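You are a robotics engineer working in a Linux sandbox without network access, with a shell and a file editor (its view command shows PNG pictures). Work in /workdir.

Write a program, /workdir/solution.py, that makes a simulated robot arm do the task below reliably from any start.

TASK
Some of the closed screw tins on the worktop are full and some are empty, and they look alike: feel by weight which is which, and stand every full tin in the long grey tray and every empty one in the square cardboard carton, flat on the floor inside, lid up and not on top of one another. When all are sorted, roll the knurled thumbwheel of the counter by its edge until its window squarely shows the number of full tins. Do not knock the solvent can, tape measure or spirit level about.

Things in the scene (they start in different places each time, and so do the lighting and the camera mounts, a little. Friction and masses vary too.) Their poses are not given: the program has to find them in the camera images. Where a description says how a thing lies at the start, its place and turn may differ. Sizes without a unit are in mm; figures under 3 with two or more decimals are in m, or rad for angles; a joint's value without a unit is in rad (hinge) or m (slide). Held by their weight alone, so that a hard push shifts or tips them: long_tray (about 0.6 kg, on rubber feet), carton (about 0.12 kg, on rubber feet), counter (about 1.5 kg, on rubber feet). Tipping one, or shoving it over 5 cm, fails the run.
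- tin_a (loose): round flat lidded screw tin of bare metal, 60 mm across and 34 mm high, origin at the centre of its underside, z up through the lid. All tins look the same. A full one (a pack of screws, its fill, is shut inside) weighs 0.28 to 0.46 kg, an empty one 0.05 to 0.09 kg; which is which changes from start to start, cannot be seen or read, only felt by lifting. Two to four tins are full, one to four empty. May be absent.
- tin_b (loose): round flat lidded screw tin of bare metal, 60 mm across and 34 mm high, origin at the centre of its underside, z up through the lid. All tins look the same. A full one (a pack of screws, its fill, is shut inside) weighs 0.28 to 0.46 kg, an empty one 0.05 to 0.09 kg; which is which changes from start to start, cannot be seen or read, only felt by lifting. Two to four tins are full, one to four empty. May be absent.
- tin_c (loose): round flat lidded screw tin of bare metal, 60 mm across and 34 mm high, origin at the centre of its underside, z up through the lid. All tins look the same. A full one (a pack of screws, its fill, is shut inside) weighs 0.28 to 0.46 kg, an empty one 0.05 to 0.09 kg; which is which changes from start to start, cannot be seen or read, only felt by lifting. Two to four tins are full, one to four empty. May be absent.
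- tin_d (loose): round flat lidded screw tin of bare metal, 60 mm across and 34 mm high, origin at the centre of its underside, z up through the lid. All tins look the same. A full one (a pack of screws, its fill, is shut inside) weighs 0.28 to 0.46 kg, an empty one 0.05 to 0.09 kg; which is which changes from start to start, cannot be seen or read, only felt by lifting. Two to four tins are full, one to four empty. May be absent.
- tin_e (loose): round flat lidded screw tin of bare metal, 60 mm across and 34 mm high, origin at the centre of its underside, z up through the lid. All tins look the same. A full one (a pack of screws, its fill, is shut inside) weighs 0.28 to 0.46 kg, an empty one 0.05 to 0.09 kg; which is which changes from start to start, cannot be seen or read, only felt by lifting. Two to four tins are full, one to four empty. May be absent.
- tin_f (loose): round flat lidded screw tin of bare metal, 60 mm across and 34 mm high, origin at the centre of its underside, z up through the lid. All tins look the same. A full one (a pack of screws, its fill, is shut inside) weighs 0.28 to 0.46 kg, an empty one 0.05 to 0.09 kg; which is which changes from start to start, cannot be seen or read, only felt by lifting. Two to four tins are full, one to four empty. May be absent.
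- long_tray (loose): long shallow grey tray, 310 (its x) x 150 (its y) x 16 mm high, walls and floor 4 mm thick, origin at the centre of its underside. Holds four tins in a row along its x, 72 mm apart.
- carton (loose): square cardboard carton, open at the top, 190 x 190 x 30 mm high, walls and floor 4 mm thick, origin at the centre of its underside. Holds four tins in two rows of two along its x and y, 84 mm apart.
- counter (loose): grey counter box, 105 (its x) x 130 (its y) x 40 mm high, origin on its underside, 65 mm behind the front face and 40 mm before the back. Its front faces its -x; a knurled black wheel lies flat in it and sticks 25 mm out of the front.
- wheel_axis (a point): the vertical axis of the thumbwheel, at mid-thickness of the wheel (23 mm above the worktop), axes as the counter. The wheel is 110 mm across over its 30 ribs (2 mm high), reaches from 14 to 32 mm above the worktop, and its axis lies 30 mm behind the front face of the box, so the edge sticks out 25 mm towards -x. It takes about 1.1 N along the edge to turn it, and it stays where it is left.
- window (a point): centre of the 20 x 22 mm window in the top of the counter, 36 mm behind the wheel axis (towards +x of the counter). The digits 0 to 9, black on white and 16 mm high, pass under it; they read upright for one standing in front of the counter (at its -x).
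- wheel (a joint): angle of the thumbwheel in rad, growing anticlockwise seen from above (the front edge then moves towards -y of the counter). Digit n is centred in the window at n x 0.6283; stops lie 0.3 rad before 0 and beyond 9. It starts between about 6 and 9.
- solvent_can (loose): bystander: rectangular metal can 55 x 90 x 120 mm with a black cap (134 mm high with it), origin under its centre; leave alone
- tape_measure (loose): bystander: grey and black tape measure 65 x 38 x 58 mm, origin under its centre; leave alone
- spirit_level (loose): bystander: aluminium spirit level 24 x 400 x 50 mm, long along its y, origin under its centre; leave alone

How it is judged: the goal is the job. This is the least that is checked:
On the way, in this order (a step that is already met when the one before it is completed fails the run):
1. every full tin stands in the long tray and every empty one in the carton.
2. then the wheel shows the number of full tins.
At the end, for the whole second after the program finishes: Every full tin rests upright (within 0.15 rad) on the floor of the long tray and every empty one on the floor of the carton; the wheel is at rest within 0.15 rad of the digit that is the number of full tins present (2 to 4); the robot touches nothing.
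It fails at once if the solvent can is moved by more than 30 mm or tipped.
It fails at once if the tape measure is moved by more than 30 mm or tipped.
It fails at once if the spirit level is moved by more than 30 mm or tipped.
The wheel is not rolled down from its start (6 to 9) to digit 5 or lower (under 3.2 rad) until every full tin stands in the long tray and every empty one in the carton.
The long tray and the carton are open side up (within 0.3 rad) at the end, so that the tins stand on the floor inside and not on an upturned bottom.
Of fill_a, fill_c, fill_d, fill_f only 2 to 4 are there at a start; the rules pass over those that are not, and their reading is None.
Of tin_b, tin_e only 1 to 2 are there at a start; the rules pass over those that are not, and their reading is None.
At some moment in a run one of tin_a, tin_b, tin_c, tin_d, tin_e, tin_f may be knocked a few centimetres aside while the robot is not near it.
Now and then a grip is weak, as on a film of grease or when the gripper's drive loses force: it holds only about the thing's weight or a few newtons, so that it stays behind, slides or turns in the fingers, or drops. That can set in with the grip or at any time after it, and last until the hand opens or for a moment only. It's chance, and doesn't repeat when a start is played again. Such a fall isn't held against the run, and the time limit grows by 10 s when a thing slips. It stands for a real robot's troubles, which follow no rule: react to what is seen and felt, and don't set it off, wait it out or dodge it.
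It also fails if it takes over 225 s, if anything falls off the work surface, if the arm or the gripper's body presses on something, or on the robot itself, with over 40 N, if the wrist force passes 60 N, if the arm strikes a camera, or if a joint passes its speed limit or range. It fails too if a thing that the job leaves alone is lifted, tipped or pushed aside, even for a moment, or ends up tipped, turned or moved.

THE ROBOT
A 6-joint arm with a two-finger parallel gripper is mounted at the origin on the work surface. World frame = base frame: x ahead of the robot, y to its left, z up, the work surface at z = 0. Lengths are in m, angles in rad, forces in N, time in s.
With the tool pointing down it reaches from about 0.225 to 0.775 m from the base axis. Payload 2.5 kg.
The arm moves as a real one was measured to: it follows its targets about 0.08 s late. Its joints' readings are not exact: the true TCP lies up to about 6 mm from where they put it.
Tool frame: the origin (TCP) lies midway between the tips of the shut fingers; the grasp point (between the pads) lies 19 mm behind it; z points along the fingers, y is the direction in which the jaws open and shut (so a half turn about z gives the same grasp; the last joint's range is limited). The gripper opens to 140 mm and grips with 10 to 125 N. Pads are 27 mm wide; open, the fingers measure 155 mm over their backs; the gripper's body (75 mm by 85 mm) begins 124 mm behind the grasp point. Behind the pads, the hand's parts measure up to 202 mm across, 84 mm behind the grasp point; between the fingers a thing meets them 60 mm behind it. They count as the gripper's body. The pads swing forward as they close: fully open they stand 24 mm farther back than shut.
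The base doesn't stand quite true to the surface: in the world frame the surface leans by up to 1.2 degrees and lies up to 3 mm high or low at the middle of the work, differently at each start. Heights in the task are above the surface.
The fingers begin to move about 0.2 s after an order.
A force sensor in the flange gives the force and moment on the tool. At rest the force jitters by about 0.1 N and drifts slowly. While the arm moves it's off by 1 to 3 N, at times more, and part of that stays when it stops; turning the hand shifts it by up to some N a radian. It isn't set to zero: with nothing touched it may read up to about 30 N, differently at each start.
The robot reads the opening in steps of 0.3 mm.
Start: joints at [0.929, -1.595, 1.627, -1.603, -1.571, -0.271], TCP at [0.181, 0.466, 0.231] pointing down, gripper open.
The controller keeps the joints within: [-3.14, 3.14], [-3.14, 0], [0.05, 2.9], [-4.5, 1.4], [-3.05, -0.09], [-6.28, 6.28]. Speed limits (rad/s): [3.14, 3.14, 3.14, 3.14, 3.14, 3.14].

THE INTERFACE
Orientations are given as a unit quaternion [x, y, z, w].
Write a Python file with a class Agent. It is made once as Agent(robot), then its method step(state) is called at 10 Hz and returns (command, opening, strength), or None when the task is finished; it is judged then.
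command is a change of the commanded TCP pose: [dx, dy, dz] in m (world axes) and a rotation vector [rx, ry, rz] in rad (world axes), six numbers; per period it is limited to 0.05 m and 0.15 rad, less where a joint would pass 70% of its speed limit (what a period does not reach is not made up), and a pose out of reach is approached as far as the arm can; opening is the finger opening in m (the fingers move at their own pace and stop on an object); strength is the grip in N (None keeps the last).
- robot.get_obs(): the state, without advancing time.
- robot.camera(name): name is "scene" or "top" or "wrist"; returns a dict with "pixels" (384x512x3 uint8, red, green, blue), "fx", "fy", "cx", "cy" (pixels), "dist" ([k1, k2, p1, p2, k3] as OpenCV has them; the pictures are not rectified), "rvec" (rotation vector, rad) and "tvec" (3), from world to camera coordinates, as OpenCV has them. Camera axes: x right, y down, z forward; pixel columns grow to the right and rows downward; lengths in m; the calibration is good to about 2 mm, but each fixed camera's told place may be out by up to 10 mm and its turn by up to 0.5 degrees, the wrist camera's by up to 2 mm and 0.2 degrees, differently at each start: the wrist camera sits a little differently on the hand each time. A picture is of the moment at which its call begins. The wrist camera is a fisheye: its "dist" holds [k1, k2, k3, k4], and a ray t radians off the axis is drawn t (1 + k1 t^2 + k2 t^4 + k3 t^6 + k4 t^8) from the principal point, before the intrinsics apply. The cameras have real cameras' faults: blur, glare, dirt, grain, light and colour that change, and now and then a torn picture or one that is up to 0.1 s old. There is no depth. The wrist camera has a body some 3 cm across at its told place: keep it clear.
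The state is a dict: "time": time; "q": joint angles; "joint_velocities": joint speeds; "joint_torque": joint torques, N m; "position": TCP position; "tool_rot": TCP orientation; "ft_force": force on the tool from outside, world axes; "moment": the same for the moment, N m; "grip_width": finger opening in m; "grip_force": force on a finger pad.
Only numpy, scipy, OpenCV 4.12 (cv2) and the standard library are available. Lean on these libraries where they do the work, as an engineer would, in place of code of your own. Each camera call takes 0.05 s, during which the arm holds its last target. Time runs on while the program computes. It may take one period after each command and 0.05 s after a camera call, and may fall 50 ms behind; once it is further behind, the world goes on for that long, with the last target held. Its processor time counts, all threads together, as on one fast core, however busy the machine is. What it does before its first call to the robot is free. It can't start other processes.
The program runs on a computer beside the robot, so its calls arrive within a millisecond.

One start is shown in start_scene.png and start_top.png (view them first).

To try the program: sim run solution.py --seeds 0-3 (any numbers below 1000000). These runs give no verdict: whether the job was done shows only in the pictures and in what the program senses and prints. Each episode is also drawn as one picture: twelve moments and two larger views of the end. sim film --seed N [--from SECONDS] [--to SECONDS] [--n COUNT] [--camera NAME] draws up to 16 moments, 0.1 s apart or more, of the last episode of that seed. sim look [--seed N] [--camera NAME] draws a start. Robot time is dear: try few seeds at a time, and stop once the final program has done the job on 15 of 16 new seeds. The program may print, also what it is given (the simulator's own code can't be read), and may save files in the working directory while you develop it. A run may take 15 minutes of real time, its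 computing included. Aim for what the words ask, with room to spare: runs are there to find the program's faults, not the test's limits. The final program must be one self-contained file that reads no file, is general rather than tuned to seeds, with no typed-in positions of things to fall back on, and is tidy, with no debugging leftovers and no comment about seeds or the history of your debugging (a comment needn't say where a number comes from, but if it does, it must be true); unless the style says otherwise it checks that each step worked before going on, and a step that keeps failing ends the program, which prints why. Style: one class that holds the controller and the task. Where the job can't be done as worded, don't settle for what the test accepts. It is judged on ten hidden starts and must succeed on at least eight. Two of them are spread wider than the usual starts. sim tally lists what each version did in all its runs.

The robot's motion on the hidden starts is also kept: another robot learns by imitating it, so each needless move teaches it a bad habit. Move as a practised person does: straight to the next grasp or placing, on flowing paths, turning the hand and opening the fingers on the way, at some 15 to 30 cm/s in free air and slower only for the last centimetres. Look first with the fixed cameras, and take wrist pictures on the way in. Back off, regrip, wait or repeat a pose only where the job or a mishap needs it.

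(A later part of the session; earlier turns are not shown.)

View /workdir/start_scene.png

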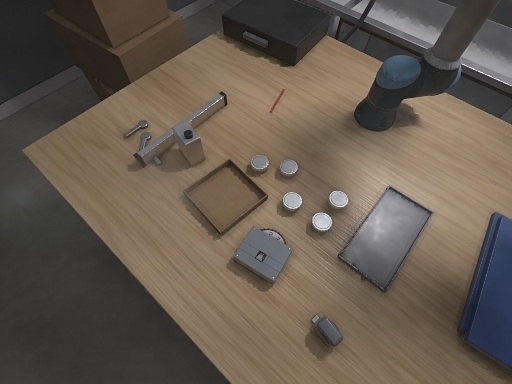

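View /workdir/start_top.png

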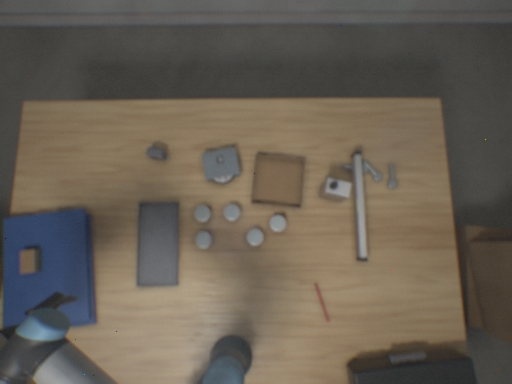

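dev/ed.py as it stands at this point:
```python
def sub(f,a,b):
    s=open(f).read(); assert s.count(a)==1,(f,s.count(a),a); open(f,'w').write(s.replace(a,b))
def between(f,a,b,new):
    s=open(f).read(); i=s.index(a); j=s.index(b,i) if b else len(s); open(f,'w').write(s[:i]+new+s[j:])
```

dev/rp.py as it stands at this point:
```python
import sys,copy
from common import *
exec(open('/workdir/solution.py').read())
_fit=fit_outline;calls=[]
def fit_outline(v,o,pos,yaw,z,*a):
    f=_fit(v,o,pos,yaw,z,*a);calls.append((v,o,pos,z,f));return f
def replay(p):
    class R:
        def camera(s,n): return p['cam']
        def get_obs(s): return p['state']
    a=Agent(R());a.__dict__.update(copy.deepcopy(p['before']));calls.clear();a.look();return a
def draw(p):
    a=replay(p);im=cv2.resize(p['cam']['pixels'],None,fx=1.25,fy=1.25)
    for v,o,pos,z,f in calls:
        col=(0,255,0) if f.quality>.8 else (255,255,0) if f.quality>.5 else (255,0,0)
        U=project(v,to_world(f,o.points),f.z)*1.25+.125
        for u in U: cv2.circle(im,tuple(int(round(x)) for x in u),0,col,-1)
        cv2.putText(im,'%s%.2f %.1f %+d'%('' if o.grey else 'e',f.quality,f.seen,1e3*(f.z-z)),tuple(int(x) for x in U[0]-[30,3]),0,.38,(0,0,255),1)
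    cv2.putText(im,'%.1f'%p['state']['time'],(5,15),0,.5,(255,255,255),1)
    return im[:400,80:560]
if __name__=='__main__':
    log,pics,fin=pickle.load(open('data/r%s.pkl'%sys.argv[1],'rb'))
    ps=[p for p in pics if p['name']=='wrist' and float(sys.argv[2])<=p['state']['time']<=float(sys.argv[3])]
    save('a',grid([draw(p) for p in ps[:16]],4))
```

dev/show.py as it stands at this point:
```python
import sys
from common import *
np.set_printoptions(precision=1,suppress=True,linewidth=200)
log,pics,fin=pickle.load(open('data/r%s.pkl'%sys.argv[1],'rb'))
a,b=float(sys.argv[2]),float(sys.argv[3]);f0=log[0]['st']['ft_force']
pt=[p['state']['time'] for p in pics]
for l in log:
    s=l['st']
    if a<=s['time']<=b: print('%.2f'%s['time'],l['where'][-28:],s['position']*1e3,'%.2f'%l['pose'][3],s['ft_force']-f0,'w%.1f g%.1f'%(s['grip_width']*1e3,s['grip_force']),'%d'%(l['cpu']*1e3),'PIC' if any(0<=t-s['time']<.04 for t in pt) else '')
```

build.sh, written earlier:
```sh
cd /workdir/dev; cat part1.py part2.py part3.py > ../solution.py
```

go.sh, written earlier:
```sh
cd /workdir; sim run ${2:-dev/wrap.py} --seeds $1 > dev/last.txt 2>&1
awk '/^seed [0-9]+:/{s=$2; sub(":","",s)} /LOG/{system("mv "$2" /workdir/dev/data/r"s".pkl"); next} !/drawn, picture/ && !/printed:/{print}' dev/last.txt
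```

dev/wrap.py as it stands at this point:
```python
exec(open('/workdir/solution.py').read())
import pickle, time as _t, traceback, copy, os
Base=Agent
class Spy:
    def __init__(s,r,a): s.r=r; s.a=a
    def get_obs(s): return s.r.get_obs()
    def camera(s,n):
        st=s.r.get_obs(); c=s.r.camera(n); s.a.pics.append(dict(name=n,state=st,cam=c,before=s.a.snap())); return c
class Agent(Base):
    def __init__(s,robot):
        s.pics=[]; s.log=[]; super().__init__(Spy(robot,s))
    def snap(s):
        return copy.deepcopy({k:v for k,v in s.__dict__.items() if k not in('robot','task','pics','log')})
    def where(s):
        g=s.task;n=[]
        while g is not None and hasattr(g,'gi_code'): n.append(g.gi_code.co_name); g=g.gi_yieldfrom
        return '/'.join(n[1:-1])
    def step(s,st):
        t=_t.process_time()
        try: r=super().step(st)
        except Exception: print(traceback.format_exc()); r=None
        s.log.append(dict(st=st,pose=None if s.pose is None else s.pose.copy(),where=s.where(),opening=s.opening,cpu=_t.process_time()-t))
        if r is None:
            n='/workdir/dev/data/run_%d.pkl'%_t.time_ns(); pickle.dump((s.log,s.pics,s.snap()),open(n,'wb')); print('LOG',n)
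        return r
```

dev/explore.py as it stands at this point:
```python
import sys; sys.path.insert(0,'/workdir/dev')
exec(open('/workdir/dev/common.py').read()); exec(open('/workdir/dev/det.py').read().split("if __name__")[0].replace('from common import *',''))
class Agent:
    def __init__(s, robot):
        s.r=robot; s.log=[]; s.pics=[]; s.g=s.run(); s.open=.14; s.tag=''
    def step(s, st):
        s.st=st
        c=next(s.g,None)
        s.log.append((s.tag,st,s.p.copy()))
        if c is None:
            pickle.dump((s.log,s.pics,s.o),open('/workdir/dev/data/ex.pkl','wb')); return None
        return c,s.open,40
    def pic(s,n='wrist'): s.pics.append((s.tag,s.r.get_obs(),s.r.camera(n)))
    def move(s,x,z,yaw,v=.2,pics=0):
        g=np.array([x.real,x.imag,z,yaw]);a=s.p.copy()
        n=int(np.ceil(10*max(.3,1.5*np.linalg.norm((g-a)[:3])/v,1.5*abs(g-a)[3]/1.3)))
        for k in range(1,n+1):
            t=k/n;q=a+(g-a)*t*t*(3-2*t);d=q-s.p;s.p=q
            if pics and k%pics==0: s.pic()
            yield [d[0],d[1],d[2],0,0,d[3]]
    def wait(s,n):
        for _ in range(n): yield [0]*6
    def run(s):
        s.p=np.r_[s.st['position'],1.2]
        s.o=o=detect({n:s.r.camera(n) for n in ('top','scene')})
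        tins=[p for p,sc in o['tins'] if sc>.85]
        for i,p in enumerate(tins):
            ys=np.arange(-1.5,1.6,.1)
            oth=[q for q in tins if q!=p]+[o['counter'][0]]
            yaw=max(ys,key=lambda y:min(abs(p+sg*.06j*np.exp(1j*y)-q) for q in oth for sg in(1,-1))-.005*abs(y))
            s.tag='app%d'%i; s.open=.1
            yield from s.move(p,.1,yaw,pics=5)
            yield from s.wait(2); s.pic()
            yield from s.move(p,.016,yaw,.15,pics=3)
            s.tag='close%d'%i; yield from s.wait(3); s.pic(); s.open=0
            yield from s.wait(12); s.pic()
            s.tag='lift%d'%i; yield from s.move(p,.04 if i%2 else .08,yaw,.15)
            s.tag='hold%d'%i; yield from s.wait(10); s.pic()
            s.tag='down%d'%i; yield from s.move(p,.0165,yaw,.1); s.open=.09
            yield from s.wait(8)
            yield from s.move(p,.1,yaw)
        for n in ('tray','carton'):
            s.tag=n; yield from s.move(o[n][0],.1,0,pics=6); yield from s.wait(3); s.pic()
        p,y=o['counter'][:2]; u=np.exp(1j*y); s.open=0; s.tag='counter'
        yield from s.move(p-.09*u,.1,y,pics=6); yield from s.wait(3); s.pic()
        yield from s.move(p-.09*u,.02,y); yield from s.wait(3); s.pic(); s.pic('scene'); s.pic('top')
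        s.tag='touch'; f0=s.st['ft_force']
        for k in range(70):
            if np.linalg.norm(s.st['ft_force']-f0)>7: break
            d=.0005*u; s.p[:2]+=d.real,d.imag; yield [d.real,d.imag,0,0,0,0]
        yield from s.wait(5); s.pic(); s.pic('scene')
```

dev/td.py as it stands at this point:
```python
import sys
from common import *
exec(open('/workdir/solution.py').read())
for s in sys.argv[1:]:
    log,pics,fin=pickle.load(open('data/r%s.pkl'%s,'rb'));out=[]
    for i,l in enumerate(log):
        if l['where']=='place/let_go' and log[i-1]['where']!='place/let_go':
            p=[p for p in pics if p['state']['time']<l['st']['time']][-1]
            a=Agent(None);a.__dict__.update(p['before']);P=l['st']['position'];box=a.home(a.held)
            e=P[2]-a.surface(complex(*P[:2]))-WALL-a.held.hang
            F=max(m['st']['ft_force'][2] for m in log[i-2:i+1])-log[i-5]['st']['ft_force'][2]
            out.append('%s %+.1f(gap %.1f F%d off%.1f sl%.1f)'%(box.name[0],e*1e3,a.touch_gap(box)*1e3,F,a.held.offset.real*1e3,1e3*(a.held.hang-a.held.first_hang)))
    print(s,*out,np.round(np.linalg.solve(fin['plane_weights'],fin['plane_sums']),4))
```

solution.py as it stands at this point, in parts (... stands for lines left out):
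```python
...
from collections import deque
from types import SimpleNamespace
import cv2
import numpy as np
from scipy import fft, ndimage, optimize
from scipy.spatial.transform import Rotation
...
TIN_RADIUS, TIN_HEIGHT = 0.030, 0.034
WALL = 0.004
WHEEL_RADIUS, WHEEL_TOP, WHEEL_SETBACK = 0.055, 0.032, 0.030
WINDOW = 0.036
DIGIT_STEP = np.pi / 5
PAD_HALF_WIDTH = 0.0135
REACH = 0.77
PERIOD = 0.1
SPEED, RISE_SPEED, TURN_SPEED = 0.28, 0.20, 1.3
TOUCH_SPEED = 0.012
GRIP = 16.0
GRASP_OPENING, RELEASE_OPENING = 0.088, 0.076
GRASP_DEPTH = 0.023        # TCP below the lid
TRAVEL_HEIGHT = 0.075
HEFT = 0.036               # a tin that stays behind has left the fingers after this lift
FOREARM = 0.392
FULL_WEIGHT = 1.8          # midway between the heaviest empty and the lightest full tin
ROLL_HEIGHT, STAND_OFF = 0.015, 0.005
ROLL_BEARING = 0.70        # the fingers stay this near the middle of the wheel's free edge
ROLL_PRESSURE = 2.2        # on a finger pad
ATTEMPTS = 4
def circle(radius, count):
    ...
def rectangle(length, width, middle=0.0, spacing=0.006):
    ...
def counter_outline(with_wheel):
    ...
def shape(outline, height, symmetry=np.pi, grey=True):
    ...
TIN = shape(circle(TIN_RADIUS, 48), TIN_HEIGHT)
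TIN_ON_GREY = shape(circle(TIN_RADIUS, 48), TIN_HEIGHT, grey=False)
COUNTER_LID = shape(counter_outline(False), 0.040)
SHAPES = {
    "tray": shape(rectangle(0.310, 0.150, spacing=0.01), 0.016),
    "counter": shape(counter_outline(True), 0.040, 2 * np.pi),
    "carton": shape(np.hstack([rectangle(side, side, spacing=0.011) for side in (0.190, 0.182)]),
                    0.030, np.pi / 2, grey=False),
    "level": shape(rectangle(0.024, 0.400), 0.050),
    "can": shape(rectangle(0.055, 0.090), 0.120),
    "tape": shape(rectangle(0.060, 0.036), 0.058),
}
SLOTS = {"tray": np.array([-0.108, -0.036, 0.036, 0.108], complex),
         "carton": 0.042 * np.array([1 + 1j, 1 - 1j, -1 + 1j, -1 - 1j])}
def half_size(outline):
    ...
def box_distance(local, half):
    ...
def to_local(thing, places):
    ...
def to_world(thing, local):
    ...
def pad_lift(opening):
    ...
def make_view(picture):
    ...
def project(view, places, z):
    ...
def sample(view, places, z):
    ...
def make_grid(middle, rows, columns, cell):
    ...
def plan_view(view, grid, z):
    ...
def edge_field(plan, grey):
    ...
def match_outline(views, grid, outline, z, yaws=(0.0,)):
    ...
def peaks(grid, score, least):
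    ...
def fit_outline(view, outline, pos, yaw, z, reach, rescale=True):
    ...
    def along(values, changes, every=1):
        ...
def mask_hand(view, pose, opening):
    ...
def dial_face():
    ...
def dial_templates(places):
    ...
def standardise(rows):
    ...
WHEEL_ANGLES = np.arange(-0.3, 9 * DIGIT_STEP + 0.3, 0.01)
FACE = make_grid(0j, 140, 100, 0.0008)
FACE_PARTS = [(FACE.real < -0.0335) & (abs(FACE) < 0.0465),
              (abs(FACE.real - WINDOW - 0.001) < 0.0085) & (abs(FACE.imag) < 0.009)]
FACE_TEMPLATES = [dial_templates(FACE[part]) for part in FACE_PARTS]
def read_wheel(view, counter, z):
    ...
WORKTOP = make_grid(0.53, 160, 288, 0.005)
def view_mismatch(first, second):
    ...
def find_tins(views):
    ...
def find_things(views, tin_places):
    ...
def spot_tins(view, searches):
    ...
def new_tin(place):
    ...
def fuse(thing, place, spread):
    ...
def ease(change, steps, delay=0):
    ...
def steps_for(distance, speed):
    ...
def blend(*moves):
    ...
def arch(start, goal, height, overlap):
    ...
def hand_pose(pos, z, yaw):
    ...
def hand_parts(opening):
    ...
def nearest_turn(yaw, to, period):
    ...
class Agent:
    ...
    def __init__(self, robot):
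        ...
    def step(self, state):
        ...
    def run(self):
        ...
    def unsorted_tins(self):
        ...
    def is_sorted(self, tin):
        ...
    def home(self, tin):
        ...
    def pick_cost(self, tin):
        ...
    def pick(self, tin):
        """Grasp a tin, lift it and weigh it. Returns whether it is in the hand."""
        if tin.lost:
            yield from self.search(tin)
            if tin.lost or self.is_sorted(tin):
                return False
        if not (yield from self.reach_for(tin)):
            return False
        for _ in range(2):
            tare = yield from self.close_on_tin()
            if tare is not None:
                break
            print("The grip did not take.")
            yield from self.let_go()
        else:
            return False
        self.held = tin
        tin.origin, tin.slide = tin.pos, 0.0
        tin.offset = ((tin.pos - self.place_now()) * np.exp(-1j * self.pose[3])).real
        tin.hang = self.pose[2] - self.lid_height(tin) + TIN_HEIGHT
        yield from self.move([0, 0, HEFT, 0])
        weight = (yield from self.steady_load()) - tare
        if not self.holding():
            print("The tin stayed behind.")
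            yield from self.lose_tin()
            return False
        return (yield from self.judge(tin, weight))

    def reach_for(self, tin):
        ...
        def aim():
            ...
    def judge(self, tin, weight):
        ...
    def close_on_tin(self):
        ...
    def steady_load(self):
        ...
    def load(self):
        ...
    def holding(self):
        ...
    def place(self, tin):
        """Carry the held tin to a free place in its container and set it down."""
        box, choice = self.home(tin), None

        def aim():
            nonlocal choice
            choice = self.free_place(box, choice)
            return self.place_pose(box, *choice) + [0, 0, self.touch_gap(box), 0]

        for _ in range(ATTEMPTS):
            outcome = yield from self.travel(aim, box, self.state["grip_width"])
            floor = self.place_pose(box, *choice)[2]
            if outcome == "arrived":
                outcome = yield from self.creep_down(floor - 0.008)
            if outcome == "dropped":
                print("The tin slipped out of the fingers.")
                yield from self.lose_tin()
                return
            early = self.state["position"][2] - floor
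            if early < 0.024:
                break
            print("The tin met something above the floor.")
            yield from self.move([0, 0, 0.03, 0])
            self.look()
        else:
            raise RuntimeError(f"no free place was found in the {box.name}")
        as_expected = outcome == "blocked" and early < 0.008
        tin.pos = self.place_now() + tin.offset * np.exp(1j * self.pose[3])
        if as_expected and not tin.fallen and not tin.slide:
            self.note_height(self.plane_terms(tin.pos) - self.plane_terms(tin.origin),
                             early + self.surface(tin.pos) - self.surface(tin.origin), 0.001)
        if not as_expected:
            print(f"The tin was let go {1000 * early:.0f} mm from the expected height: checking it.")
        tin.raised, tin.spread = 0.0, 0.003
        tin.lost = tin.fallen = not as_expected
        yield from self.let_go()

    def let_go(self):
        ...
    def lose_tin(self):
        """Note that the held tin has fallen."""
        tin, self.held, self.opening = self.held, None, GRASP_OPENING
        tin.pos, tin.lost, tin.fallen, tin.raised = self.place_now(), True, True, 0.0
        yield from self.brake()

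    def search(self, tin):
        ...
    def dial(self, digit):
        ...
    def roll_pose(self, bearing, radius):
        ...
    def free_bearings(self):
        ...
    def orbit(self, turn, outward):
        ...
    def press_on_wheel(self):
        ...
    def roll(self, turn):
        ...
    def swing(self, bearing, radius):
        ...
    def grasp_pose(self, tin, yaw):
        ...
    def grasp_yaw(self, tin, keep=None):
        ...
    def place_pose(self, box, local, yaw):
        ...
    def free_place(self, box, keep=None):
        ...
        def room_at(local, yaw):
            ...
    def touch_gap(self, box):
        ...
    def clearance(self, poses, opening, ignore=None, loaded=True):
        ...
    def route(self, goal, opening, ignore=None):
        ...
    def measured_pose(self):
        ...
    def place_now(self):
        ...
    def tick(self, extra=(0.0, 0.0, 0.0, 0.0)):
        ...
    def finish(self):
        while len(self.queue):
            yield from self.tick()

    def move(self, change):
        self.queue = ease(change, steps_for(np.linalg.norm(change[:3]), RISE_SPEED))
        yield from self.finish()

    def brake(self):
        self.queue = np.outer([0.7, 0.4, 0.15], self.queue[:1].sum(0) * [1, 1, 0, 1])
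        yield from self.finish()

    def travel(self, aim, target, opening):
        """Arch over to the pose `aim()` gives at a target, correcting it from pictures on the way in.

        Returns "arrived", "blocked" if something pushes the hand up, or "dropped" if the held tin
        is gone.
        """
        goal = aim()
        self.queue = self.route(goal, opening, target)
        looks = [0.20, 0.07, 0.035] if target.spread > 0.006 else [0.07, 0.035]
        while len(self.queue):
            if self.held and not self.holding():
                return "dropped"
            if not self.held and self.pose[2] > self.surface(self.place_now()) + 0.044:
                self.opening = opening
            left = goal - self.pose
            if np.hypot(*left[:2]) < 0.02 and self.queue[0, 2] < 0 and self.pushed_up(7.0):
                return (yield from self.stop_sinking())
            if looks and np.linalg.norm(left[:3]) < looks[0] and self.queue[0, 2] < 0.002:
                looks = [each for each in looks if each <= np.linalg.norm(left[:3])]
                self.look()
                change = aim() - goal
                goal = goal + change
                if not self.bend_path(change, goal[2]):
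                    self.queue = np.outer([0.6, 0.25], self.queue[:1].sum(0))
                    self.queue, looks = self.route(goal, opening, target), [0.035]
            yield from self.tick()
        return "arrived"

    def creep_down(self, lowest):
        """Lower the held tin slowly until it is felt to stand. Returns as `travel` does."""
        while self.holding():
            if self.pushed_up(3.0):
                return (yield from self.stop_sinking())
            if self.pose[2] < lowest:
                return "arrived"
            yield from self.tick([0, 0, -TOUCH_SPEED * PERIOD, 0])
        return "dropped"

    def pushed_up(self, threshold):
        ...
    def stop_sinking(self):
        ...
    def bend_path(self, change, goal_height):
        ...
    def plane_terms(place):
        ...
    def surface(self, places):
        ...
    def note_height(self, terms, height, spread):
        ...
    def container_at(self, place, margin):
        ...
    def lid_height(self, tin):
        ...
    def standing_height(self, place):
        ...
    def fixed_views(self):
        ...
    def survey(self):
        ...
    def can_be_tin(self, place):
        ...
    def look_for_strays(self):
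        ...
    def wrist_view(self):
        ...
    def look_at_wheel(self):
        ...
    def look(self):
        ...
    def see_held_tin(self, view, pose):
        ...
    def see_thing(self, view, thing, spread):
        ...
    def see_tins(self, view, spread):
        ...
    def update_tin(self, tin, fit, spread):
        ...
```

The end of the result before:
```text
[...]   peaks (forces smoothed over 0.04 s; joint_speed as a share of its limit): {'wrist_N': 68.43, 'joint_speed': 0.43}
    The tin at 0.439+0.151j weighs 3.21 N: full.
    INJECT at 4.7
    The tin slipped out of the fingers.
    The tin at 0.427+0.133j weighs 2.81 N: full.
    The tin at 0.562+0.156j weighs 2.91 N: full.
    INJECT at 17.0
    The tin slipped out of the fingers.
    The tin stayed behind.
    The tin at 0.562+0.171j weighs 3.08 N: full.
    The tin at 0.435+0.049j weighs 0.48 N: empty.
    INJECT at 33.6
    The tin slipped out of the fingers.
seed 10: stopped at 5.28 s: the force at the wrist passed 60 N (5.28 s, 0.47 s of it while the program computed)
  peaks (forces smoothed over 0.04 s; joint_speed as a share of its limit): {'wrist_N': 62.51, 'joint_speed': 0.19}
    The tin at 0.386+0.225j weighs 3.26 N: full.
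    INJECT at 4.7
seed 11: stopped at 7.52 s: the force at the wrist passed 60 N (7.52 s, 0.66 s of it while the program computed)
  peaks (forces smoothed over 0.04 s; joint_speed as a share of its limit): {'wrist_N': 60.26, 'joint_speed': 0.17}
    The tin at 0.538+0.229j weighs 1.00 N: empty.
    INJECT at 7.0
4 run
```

```bash
cd /workdir; sim film --seed 10 --from 4.3 --to 5.3 --n 11 --camera wrist; sim film --seed 9 --from 33.2 --to 34.2 --n 11 --camera wrist; ls -t pics | head -2
```

```text
picture: /workdir/pics/part_0_10.png
picture: /workdir/pics/part_1_9.png
part_1_9.png
part_0_10.png
```

View /workdir/pics/part_0_10.png

View /workdir/pics/part_1_9.png

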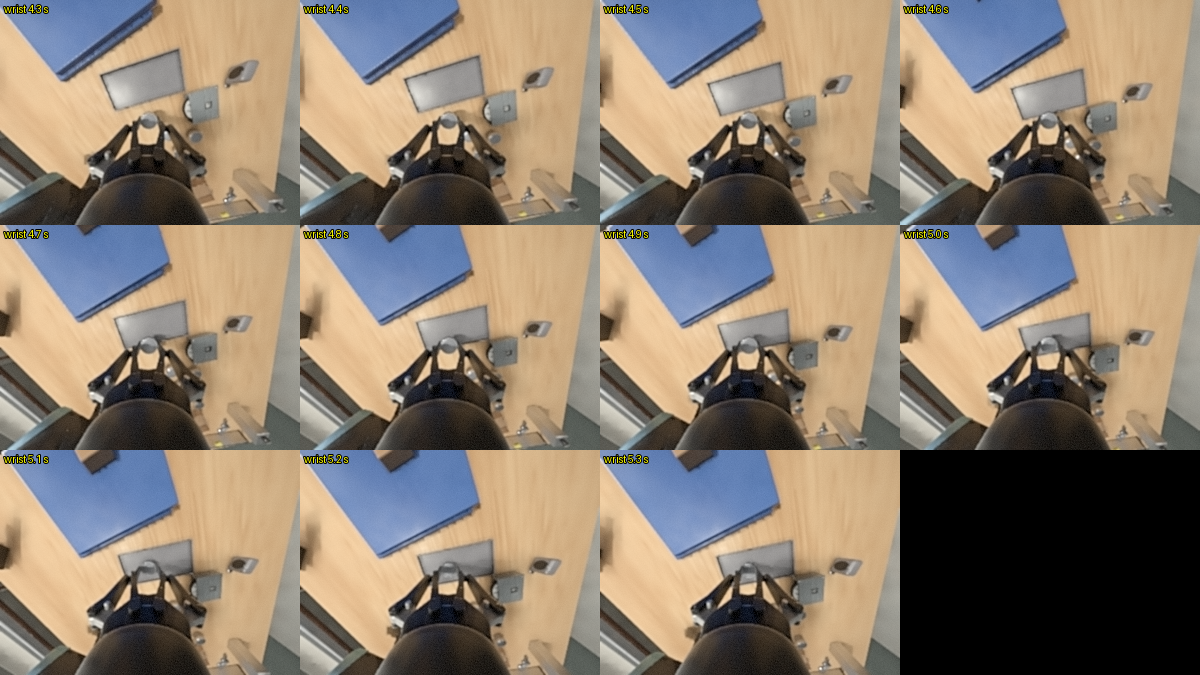

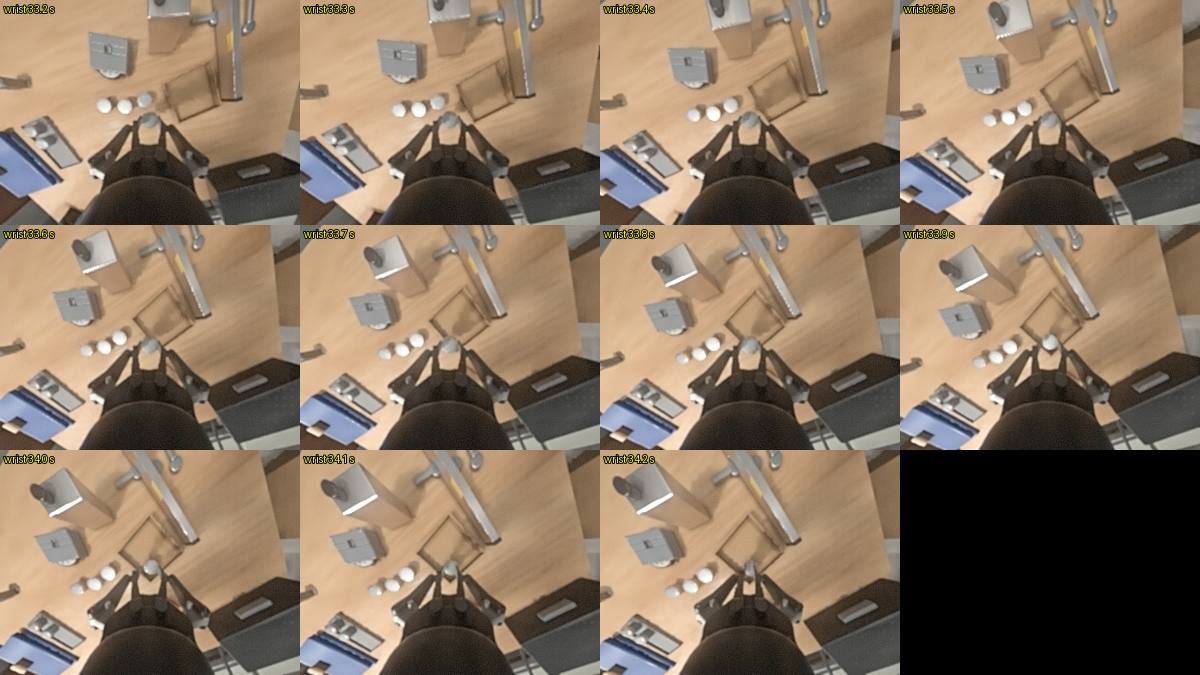

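```bash
cd /workdir/dev; python3 - <<'E'
from ed import *
P='part3.py'
sub(P,'''            if self.held and not self.holding():
                return "dropped"
            if not self.held and self.pose''','''            was_firm, firm = firm, self.state["grip_force"] > 0.4 * GRIP
            sinking = self.queue[:2, 2].min() < -0.002
            if self.held and (not self.holding() or (sinking and was_firm and not firm)):
                return (yield from self.flinch())
            if not self.held and self.pose''')
sub(P,"        looks = [0.20, 0.07, 0.035] if","        firm = False\n        looks = [0.20, 0.07, 0.035] if")
sub(P,'''"blocked" if something pushes the hand up, or "dropped" if the held tin
        is gone.''','''"blocked" if something pushes the hand up, or "slipped" if the grip on
        the held tin gives way.''')
sub(P,'''            yield from self.tick([0, 0, -TOUCH_SPEED * PERIOD, 0])
        return "dropped"
''','''            yield from self.tick([0, 0, -TOUCH_SPEED * PERIOD, 0])
        return (yield from self.flinch())
''')
between(P,'    def brake(','    def travel(','''    def flinch(self):
        """Brake and draw up at once, so that the closing fingers cannot come down on a fallen tin."""
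        self.queue = np.outer([0.7, 0.4, 0.15], self.queue[:1].sum(0) * [1, 1, 0, 1])
        yield from self.tick([0, 0, max(self.state["position"][2] - self.pose[2], 0) + 0.008, 0])
        yield from self.finish()
        return "slipped"

''')
sub(P,'''            if outcome == "dropped":
                print("The tin slipped out of the fingers.")
                yield from self.lose_tin()
                return
''','''            if not self.holding():
                print("The tin slipped out of the fingers.")
                return self.lose_tin()
            if outcome == "slipped":
                print("The grip has weakened, but the tin is still there.")
                continue
''')
sub(P,'''            yield from self.lose_tin()
''','''            self.lose_tin()
''')
sub(P,'''True, True, 0.0
        yield from self.brake()
''','''True, True, 0.0
''')
sub(P,'''f"no free place was found in the {box.name}"''','''f"the tin could not be set down in the {box.name}"''')
between('wrap.py',"class Agent(Base)",None,'''class Agent(Base):
    def __init__(s,robot):
        s.pics=[]; s.file=None; super().__init__(Spy(robot,s))
    def snap(s):
        return copy.deepcopy({k:v for k,v in s.__dict__.items() if k not in('robot','task','pics','file','rng')})
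    def where(s):
        g=s.task;n=[]
        while g is not None and hasattr(g,'gi_code'): n.append(g.gi_code.co_name); g=g.gi_yieldfrom
        return '/'.join(n[1:-1])
    def step(s,st):
        if s.file is None:
            n='/workdir/dev/data/run_%d.pkl'%_t.time_ns(); s.file=open(n,'wb'); print('LOG',n)
        t=_t.process_time()
        try: r=super().step(st)
        except Exception: print(traceback.format_exc()); r=None
        l=dict(st=st,pose=None if s.pose is None else s.pose.copy(),where=s.where(),opening=s.opening,cpu=_t.process_time()-t)
        pickle.dump((l,s.pics,s.snap() if r is None else None),s.file); s.file.flush(); s.pics=[]
        return r
''')
open('common.py','a').write('''
def run(s):
    f=open('/workdir/dev/data/r%s.pkl'%s,'rb');x=pickle.load(f)
    if isinstance(x[0],list): return x
    log,pics=[],[]
    while True:
        log.append(x[0]);pics+=x[1];fin=x[2]
        try: x=pickle.load(f)
        except Exception: break
    return log,pics,fin or pics[-1]['before']
''')
E
sed -i -E "s/pickle.load\(open\('data\/r%s.pkl'%([a-z.]+(\[1\])?),'rb'\)\)/run(\1)/" show.py wv.py wt.py td.py rp.py cf.py tt.py
sed -i 's/a.held.offset.real\*1e3,1e3\*(a.held.hang-a.held.first_hang)/a.held.offset*1e3,1e3*a.held.slide/' td.py
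sh build.sh; sh go.sh 8-11 dev/drop.py
```

```text
seed 8: stopped at 41.62 s: the force at the wrist passed 60 N (41.62 s, 0.64 s of it while the program computed)
  peaks (forces smoothed over 0.04 s; joint_speed as a share of its limit): {'wrist_N': 61.3, 'joint_speed': 0.28}
    The tin at 0.420+0.152j weighs 0.81 N: empty.
    INJECT at 6.2
    The tin slipped out of the fingers.
    The tin at 0.518-0.160j weighs 0.68 N: empty.
    INJECT at 11.3
    The tin slipped out of the fingers.
    The tin at 0.557-0.266j weighs 10.83 N: full.
    The tin at 0.409-0.149j weighs 3.81 N: full.
    INJECT at 29.1
    The tin slipped out of the fingers.
    The tin at 0.377-0.143j weighs 3.89 N: full.
seed 9: ran (65.64 s, 0.49 s of it while the program computed)
  peaks (forces smoothed over 0.04 s; joint_speed as a share of its limit): {'wrist_N': 22.35, 'joint_speed': 0.45}
    The tin at 0.439+0.151j weighs 3.21 N: full.
    INJECT at 4.5
    The tin slipped out of the fingers.
    The tin at 0.431+0.185j weighs 3.03 N: full.
    The tin at 0.562+0.156j weighs 3.11 N: full.
    INJECT at 17.3
    The tin slipped out of the fingers.
    The tin at 0.505+0.374j weighs 3.01 N: full.
    The tin at 0.434+0.050j weighs 0.62 N: empty.
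    INJECT at 28.6
    The tin slipped out of the fingers.
    The tin at 0.409-0.211j weighs 0.66 N: empty.
    The tin at 0.484-0.198j weighs 3.49 N: full.
    The tin at 0.512-0.021j weighs 4.04 N: full.
    The tin at 0.482-0.110j weighs 0.69 N: empty.
    Sorted 6 tins, 4 of them full; the counter shows 3.99.
seed 10: ran (54.81 s, 0.41 s of it while the program computed)
  peaks (forces smoothed over 0.04 s; joint_speed as a share of its limit): {'wrist_N': 14.06, 'joint_speed': 0.49}
    The tin at 0.386+0.225j weighs 3.26 N: full.
    INJECT at 4.8
    The tin slipped out of the fingers.
    The tin at 0.435+0.116j weighs 3.85 N: full.
    INJECT at 10.8
    The tin slipped out of the fingers.
    The tin at 0.546+0.060j weighs 0.51 N: empty.
    INJECT at 16.6
    The tin slipped out of the fingers.
    The tin at 0.512-0.041j weighs 0.67 N: empty.
    The tin at 0.529-0.170j weighs 0.74 N: empty.
    The tin at 0.422-0.087j weighs 3.26 N: full.
    The tin at 0.452+0.001j weighs 3.36 N: full.
    Sorted 6 tins, 4 of them full; the counter shows 3.99.
seed 11: ran (11.22 s, 0.67 s of it while the program computed)
  peaks (forces smoothed over 0.04 s; joint_speed as a share of its limit): {'wrist_N': 4.89, 'joint_speed': 0.17}
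    The tin at 0.538+0.229j weighs 1.01 N: empty.
    INJECT at 4.8
    The tin slipped out of the fingers.
    Giving up: the tin lost near 0.517+0.053j is nowhere to be seen
4 run
```

```bash
cd /workdir/dev; python3 rp.py 8 11 22; cp a.png b.png; python3 rp.py 11 4 12; python3 show.py 8 11 22 | cut -c1-110
```

View /workdir/dev/b.png

View /workdir/dev/a.png

```text
11.06 place/travel [ 522.  -168.9   64.1] -0.88 [ 0.3  8.9 -3.2] w60.0 g16.2 0 
11.16 place/travel [ 527.9 -183.2   72.1] -0.86 [ 0.1 10.1 -1.2] w60.0 g16.2 0 
11.26 place/travel [ 535.8 -203.    75.4] -0.85 [1.1 9.4 0.7] w60.0 g16.2 0 
11.36 place/travel [ 544.6 -225.4   75.5] -0.83 [ 0.8  6.  -2.2] w60.0 g16.2 77 PIC
11.51 place/travel/flinch [ 553.5 -248.3   74.5] -0.83 [0.8 9.  1.1] w62.8 g0.0 0 
11.61 place/travel/flinch/finish [ 559.  -263.1   75.5] -0.82 [ 1.3  7.2 -1.2] w63.1 g0.0 0 
11.71 place/travel/flinch/finish [ 562.8 -272.    81.9] -0.82 [0.3 7.6 0.6] w63.1 g0.0 0 
11.81 pick/search [ 564.4 -276.2   82.4] -0.82 [0.6 7.2 0.3] w40.6 g0.0 8 
11.91 pick/search [ 565.  -277.7   82.4] -0.82 [ 0.4  7.4 -0.2] w15.6 g0.0 0 
12.01 pick/search [ 565.  -277.8   82.4] -0.82 [ 0.1  7.5 -0.2] w0.0 g0.0 0 
12.11 pick/search/finish [ 565.1 -277.8   82.5] -0.82 [ 0.3  7.8 -0.2] w22.5 g0.0 79 PIC
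12.26 pick/search/finish [ 565.  -277.7   83.6] -0.82 [0.2 7.7 0.6] w60.0 g0.0 0 
12.36 pick/search/finish [ 563.8 -276.4   89. ] -0.82 [ 1.1  7.5 -0.2] w85.1 g0.0 0 
12.46 pick/search/finish [ 559.4 -271.4   98.4] -0.82 [2.1 7.  0.5] w88.1 g0.0 0 
12.56 pick/search/finish [ 553.9 -265.   106.7] -0.82 [0.4 8.4 0.2] w88.1 g0.0 0 
12.66 pick/search/finish [ 551.3 -261.9  110. ] -0.82 [-0.1  8.3  0.7] w88.1 g0.0 0 
12.76 pick/search [ 550.9 -261.6  110.1] -0.82 [ 1.3  7.6 -0.3] w88.1 g0.0 0 
12.86 pick/search [ 550.8 -261.6  110. ] -0.82 [ 1.2  7.4 -0.4] w88.1 g0.0 0 
12.96 pick/search [ 550.8 -261.6  110. ] -0.82 [ 1.1  7.6 -0.4] w88.1 g0.0 0 
13.06 pick/reach_for/travel [ 550.8 -261.6  110. ] -0.82 [ 1.1  7.7 -0.8] w88.1 g0.0 132 PIC
13.21 pick/reach_for/travel [ 551.4 -262.   109.3] -0.81 [ 0.3  7.9 -1.3] w88.1 g0.0 0 
13.31 pick/reach_for/travel [ 553.7 -263.6  105.8] -0.80 [0.6 8.8 1. ] w88.1 g0.0 0 
13.41 pick/reach_for/travel [ 556.6 -265.7   98.3] -0.80 [0.1 7.5 0.9] w88.1 g0.0 111 PIC
13.56 pick/reach_for/travel [ 558.  -266.7   87.3] -0.80 [1.4 7.7 1.1] w88.1 g0.0 0 
13.66 pick/reach_for/travel [ 558.  -266.7   76. ] -0.80 [0.2 8.7 0.5] w88.1 g0.0 0 
13.76 pick/reach_for/travel [ 557.9 -266.6   63.8] -0.80 [0.9 8.7 0.8] w88.1 g0.0 101 PIC
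13.91 pick/reach_for/travel [ 558.  -266.7   51.1] -0.80 [1.2 9.1 1.5] w88.1 g0.0 0 
14.01 pick/reach_for/travel [ 557.9 -266.6   40.5] -0.80 [0.7 8.5 0.5] w88.1 g0.0 0 
14.11 pick/reach_for/travel [ 557.7 -266.5   31.2] -0.80 [-0.6  8.5 -0. ] w88.1 g0.0 0 
14.21 pick/reach_for [ 557.7 -266.5   25.6] -0.80 [ 0.7  7.9 -0.3] w88.1 g0.0 0 
14.31 pick/close_on_tin [ 558.  -266.6   24.5] -0.80 [-5.  10.4 14.9] w88.1 g7.4 79 PIC
14.46 pick/close_on_tin [ 558.  -266.6   24.6] -0.80 [-4.6 10.5 13.8] w88.1 g6.9 0 
14.56 pick/close_on_tin [ 558.  -266.6   24.5] -0.80 [-4.9 10.5 13.8] w88.1 g6.8 0 
14.66 pick/move/finish [ 561.4 -265.9   26.7] -0.80 [12.3 24.6 42. ] w66.4 g20.8 0 
14.76 pick/move/finish [ 561.1 -266.4   28.6] -0.80 [ 8.4 12.4 17.9] w58.9 g18.6 0 
14.86 pick/move/finish [ 557.9 -266.4   32.9] -0.80 [-0.4  7.4 -3.8] w58.4 g16.3 0 
14.96 pick/move/finish [ 557.7 -266.5   44.7] -0.80 [ 0.2  8.  -0.8] w58.4 g16.3 0 
15.06 pick/steady_load [ 558.  -266.7   55.3] -0.80 [-0.   7.8 -0. ] w58.4 g16.3 0 
15.16 pick/steady_load [ 558.  -266.7   59.5] -0.80 [0.6 7.9 0.4] w58.4 g16.3 48 PIC
15.31 pick/steady_load [ 557.8 -266.5   59.6] -0.80 [ 0.2  8.  -0.4] w58.4 g16.3 0 
15.41 pick/steady_load [ 557.7 -266.5   59.6] -0.80 [ 0.5  8.  -0.7] w58.4 g16.3 0 
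15.51 place/travel [ 557.7 -266.5   59.5] -0.80 [ 0.2  8.  -0.2] w58.4 g16.3 6 
15.61 place/travel [ 557.6 -266.4   60.7] -0.80 [ 0.5  8.3 -1.6] w58.4 g16.3 0 
15.71 place/travel [ 557.5 -266.4   66.3] -0.80 [ 1.5  6.6 -1.2] w58.4 g16.3 0 
15.81 place/travel [ 557.4 -264.8   77.1] -0.80 [ 1.1  6.5 -0.7] w58.4 g16.3 0 
15.91 place/travel [ 556.3 -257.1   89.2] -0.81 [ 1.8  6.1 -1. ] w58.4 g16.3 0 
16.01 place/travel [ 553.9 -240.6   98. ] -0.81 [ 0.9  5.6 -1.6] w58.4 g16.3 0 
16.11 place/travel [ 550.4 -217.3  101.2] -0.81 [-0.2  7.6 -0.7] w58.4 g16.3 0 
16.21 place/travel [ 546.2 -190.9  101.4] -0.82 [ 0.6  6.7 -0.4] w58.4 g16.3 0 
16.31 place/travel [ 542.  -164.   101.3] -0.82 [ 0.1  7.1 -1.2] w58.4 g16.3 0 
16.41 place/travel [ 537.8 -137.   101.3] -0.82 [ 0.3  7.3 -2. ] w58.4 g16.3 0 
16.51 place/travel [ 533.6 -110.1  101.4] -0.83 [-0.   8.8 -0.9] w58.4 g16.3 0 
16.61 place/travel [529.4 -83.2 101.3] -0.83 [ 0.1  8.  -0.5] w58.4 g16.3 0 
16.71 place/travel [525.3 -56.3 101.4] -0.83 [ 0.5  8.9 -0.5] w58.4 g16.3 0 
16.81 place/travel [521.1 -29.4 101.3] -0.84 [1.3 7.5 0.8] w58.4 g16.3 0 
16.91 place/travel [516.9  -2.5 101.4] -0.84 [ 0.7  7.7 -0.9] w58.4 g16.3 0 
17.01 place/travel [512.7  24.4 101.3] -0.84 [ 1.2  7.4 -0.4] w58.4 g16.3 0 
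17.11 place/travel [508.6  51.3 101.4] -0.85 [1.1 8.7 1.1] w58.4 g16.3 0 
17.21 place/travel [504.4  78.1 101.3] -0.85 [-0.1  8.1  0.6] w58.4 g16.3 0 
17.31 place/travel [500.2 105.  101.4] -0.86 [ 0.5  6.7 -0.3] w58.4 g16.3 0 
17.41 place/travel [496.  131.9 101.3] -0.86 [2.3 8.2 1.1] w58.4 g16.3 0 
17.51 place/travel [491.8 158.8 101.3] -0.86 [ 0.8  6.5 -0.5] w58.4 g16.3 0 
17.61 place/travel [487.6 185.7 101.3] -0.87 [ 0.2  7.4 -0.2] w58.4 g16.3 0 
17.71 place/travel [483.4 212.6 101.4] -0.87 [ 1.8  9.8 -0.1] w58.4 g16.3 0 
17.81 place/travel [479.2 239.5 101.4] -0.87 [ 1.2  8.2 -2.3] w58.4 g16.3 0 
17.91 place/travel [475.  266.4 101.3] -0.88 [-1.1  7.  -1.5] w58.4 g16.3 0 
18.01 place/travel [470.9 293.3 101.4] -0.88 [-0.1  8.1 -0.9] w58.4 g16.3 0 
18.11 place/travel [466.7 320.1 101.4] -0.88 [1.3 7.4 0.6] w58.4 g16.3 113 PIC
18.26 place/travel [462.4 346.8 100.6] -0.88 [ 1.6  5.9 -0.9] w58.4 g16.3 0 
18.36 place/travel [459.7 365.7  97.2] -0.89 [0.2 8.9 0.5] w58.4 g16.3 83 PIC
18.51 place/travel [457.4 379.   89.6] -0.89 [0.3 7.7 0.8] w58.4 g16.3 0 
18.61 place/travel [456.9 382.5  81.1] -0.89 [1.1 8.9 0.3] w58.4 g16.3 0 
18.71 place/travel [456.8 383.   72.8] -0.89 [ 0.6  7.9 -0.7] w58.4 g16.3 0 
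18.81 place/creep_down [456.8 383.   67.3] -0.89 [ 1.1  7.4 -0.8] w58.4 g16.3 0 
18.91 place/creep_down [456.8 383.1  65. ] -0.89 [ 0.5  7.8 -1.2] w58.4 g16.3 0 
19.01 place/creep_down [456.9 383.1  63.9] -0.89 [0.5 8.1 0.2] w58.4 g16.3 0 
19.11 place/creep_down [456.9 383.1  62.6] -0.89 [ 0.1  7.7 -0.2] w58.4 g16.3 0 
19.21 place/creep_down [456.9 383.1  61.5] -0.89 [ 0.2  8.1 -0.4] w58.4 g16.3 0 
19.31 place/creep_down [456.9 383.1  60.2] -0.89 [ 0.9  8.2 -0.4] w58.4 g16.3 0 
19.41 place/creep_down [456.9 383.1  59.1] -0.89 [0.7 8.2 0.6] w58.4 g16.3 0 
19.51 place/creep_down [456.9 383.1  57.9] -0.89 [ 1.1  8.3 -0.2] w58.4 g16.3 0 
19.61 place/creep_down [456.9 383.1  56.7] -0.89 [ 0.7  9.  -0.5] w58.4 g16.3 0 
19.71 place/creep_down [456.9 383.1  55.5] -0.89 [0.2 8.8 0.1] w58.4 g16.3 0 
19.81 place/creep_down [456.9 383.1  54.3] -0.89 [ 0.7  8.3 -0.6] w58.4 g16.3 0 
19.91 place/creep_down [456.9 383.1  53.1] -0.89 [ 0.1  7.9 -0. ] w58.4 g16.3 0 
20.01 place/creep_down [456.9 383.1  51.9] -0.89 [ 0.1  7.9 -0.8] w58.4 g16.3 0 
20.11 place/creep_down [456.9 383.1  50.7] -0.89 [ 0.4  7.8 -0. ] w58.4 g16.3 0 
20.21 place/creep_down [456.9 383.1  49.5] -0.89 [ 0.9  8.1 -0.8] w58.4 g16.3 0 
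20.31 place/creep_down [456.9 383.1  48.3] -0.89 [ 1.1  7.2 -0.1] w58.4 g16.3 0 
20.41 place/creep_down [456.9 383.1  47.1] -0.89 [ 0.5  7.  -0.6] w58.4 g16.3 0 
20.51 place/creep_down [456.9 383.1  45.9] -0.89 [ 0.   7.2 -0.6] w58.4 g16.3 0 
20.61 place/creep_down [456.9 383.1  44.7] -0.89 [ 0.9  8.2 -0.9] w58.4 g16.3 0 
20.71 place/creep_down [456.9 383.1  43.5] -0.89 [ 0.5  8.5 -0.9] w58.4 g16.3 0 
20.81 place/creep_down [456.9 383.1  42.3] -0.89 [ 0.4  8.2 -0.5] w58.4 g16.3 0 
20.91 place/creep_down [456.9 383.1  41.1] -0.89 [0.9 8.1 0.1] w58.4 g16.3 0 
21.01 place/creep_down [456.9 383.1  39.9] -0.89 [0.2 7.6 0.5] w58.4 g16.3 0 
21.11 place/creep_down [456.9 383.1  38.7] -0.89 [ 0.2  7.8 -0.3] w58.4 g16.3 0 
21.21 place/creep_down [456.9 383.1  37.5] -0.89 [ 1.   7.1 -0.7] w58.4 g16.3 0 
21.31 place/creep_down [456.9 383.1  36.3] -0.89 [ 0.6  7.8 -0.5] w58.4 g16.3 0 
21.41 place/creep_down [456.9 383.1  35. ] -0.89 [ 1.   7.9 -0.7] w58.4 g16.3 0 
21.51 place/creep_down [456.9 383.1  33.9] -0.89 [ 0.8  7.6 -1.2] w58.4 g16.3 0 
21.61 place/creep_down [456.9 383.1  32.7] -0.89 [ 0.2  7.5 -1.2] w58.4 g16.3 0 
21.71 place/creep_down [456.9 383.1  31.5] -0.89 [-0.2  7.8 -0.6] w58.4 g16.3 0 
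21.81 place/creep_down [456.9 383.1  30.2] -0.89 [ 1.2  8.  -0.3] w58.4 g16.3 0 
21.91 place/creep_down [456.9 383.1  29.1] -0.89 [0.  7.4 0.1] w58.4 g16.3 0
```

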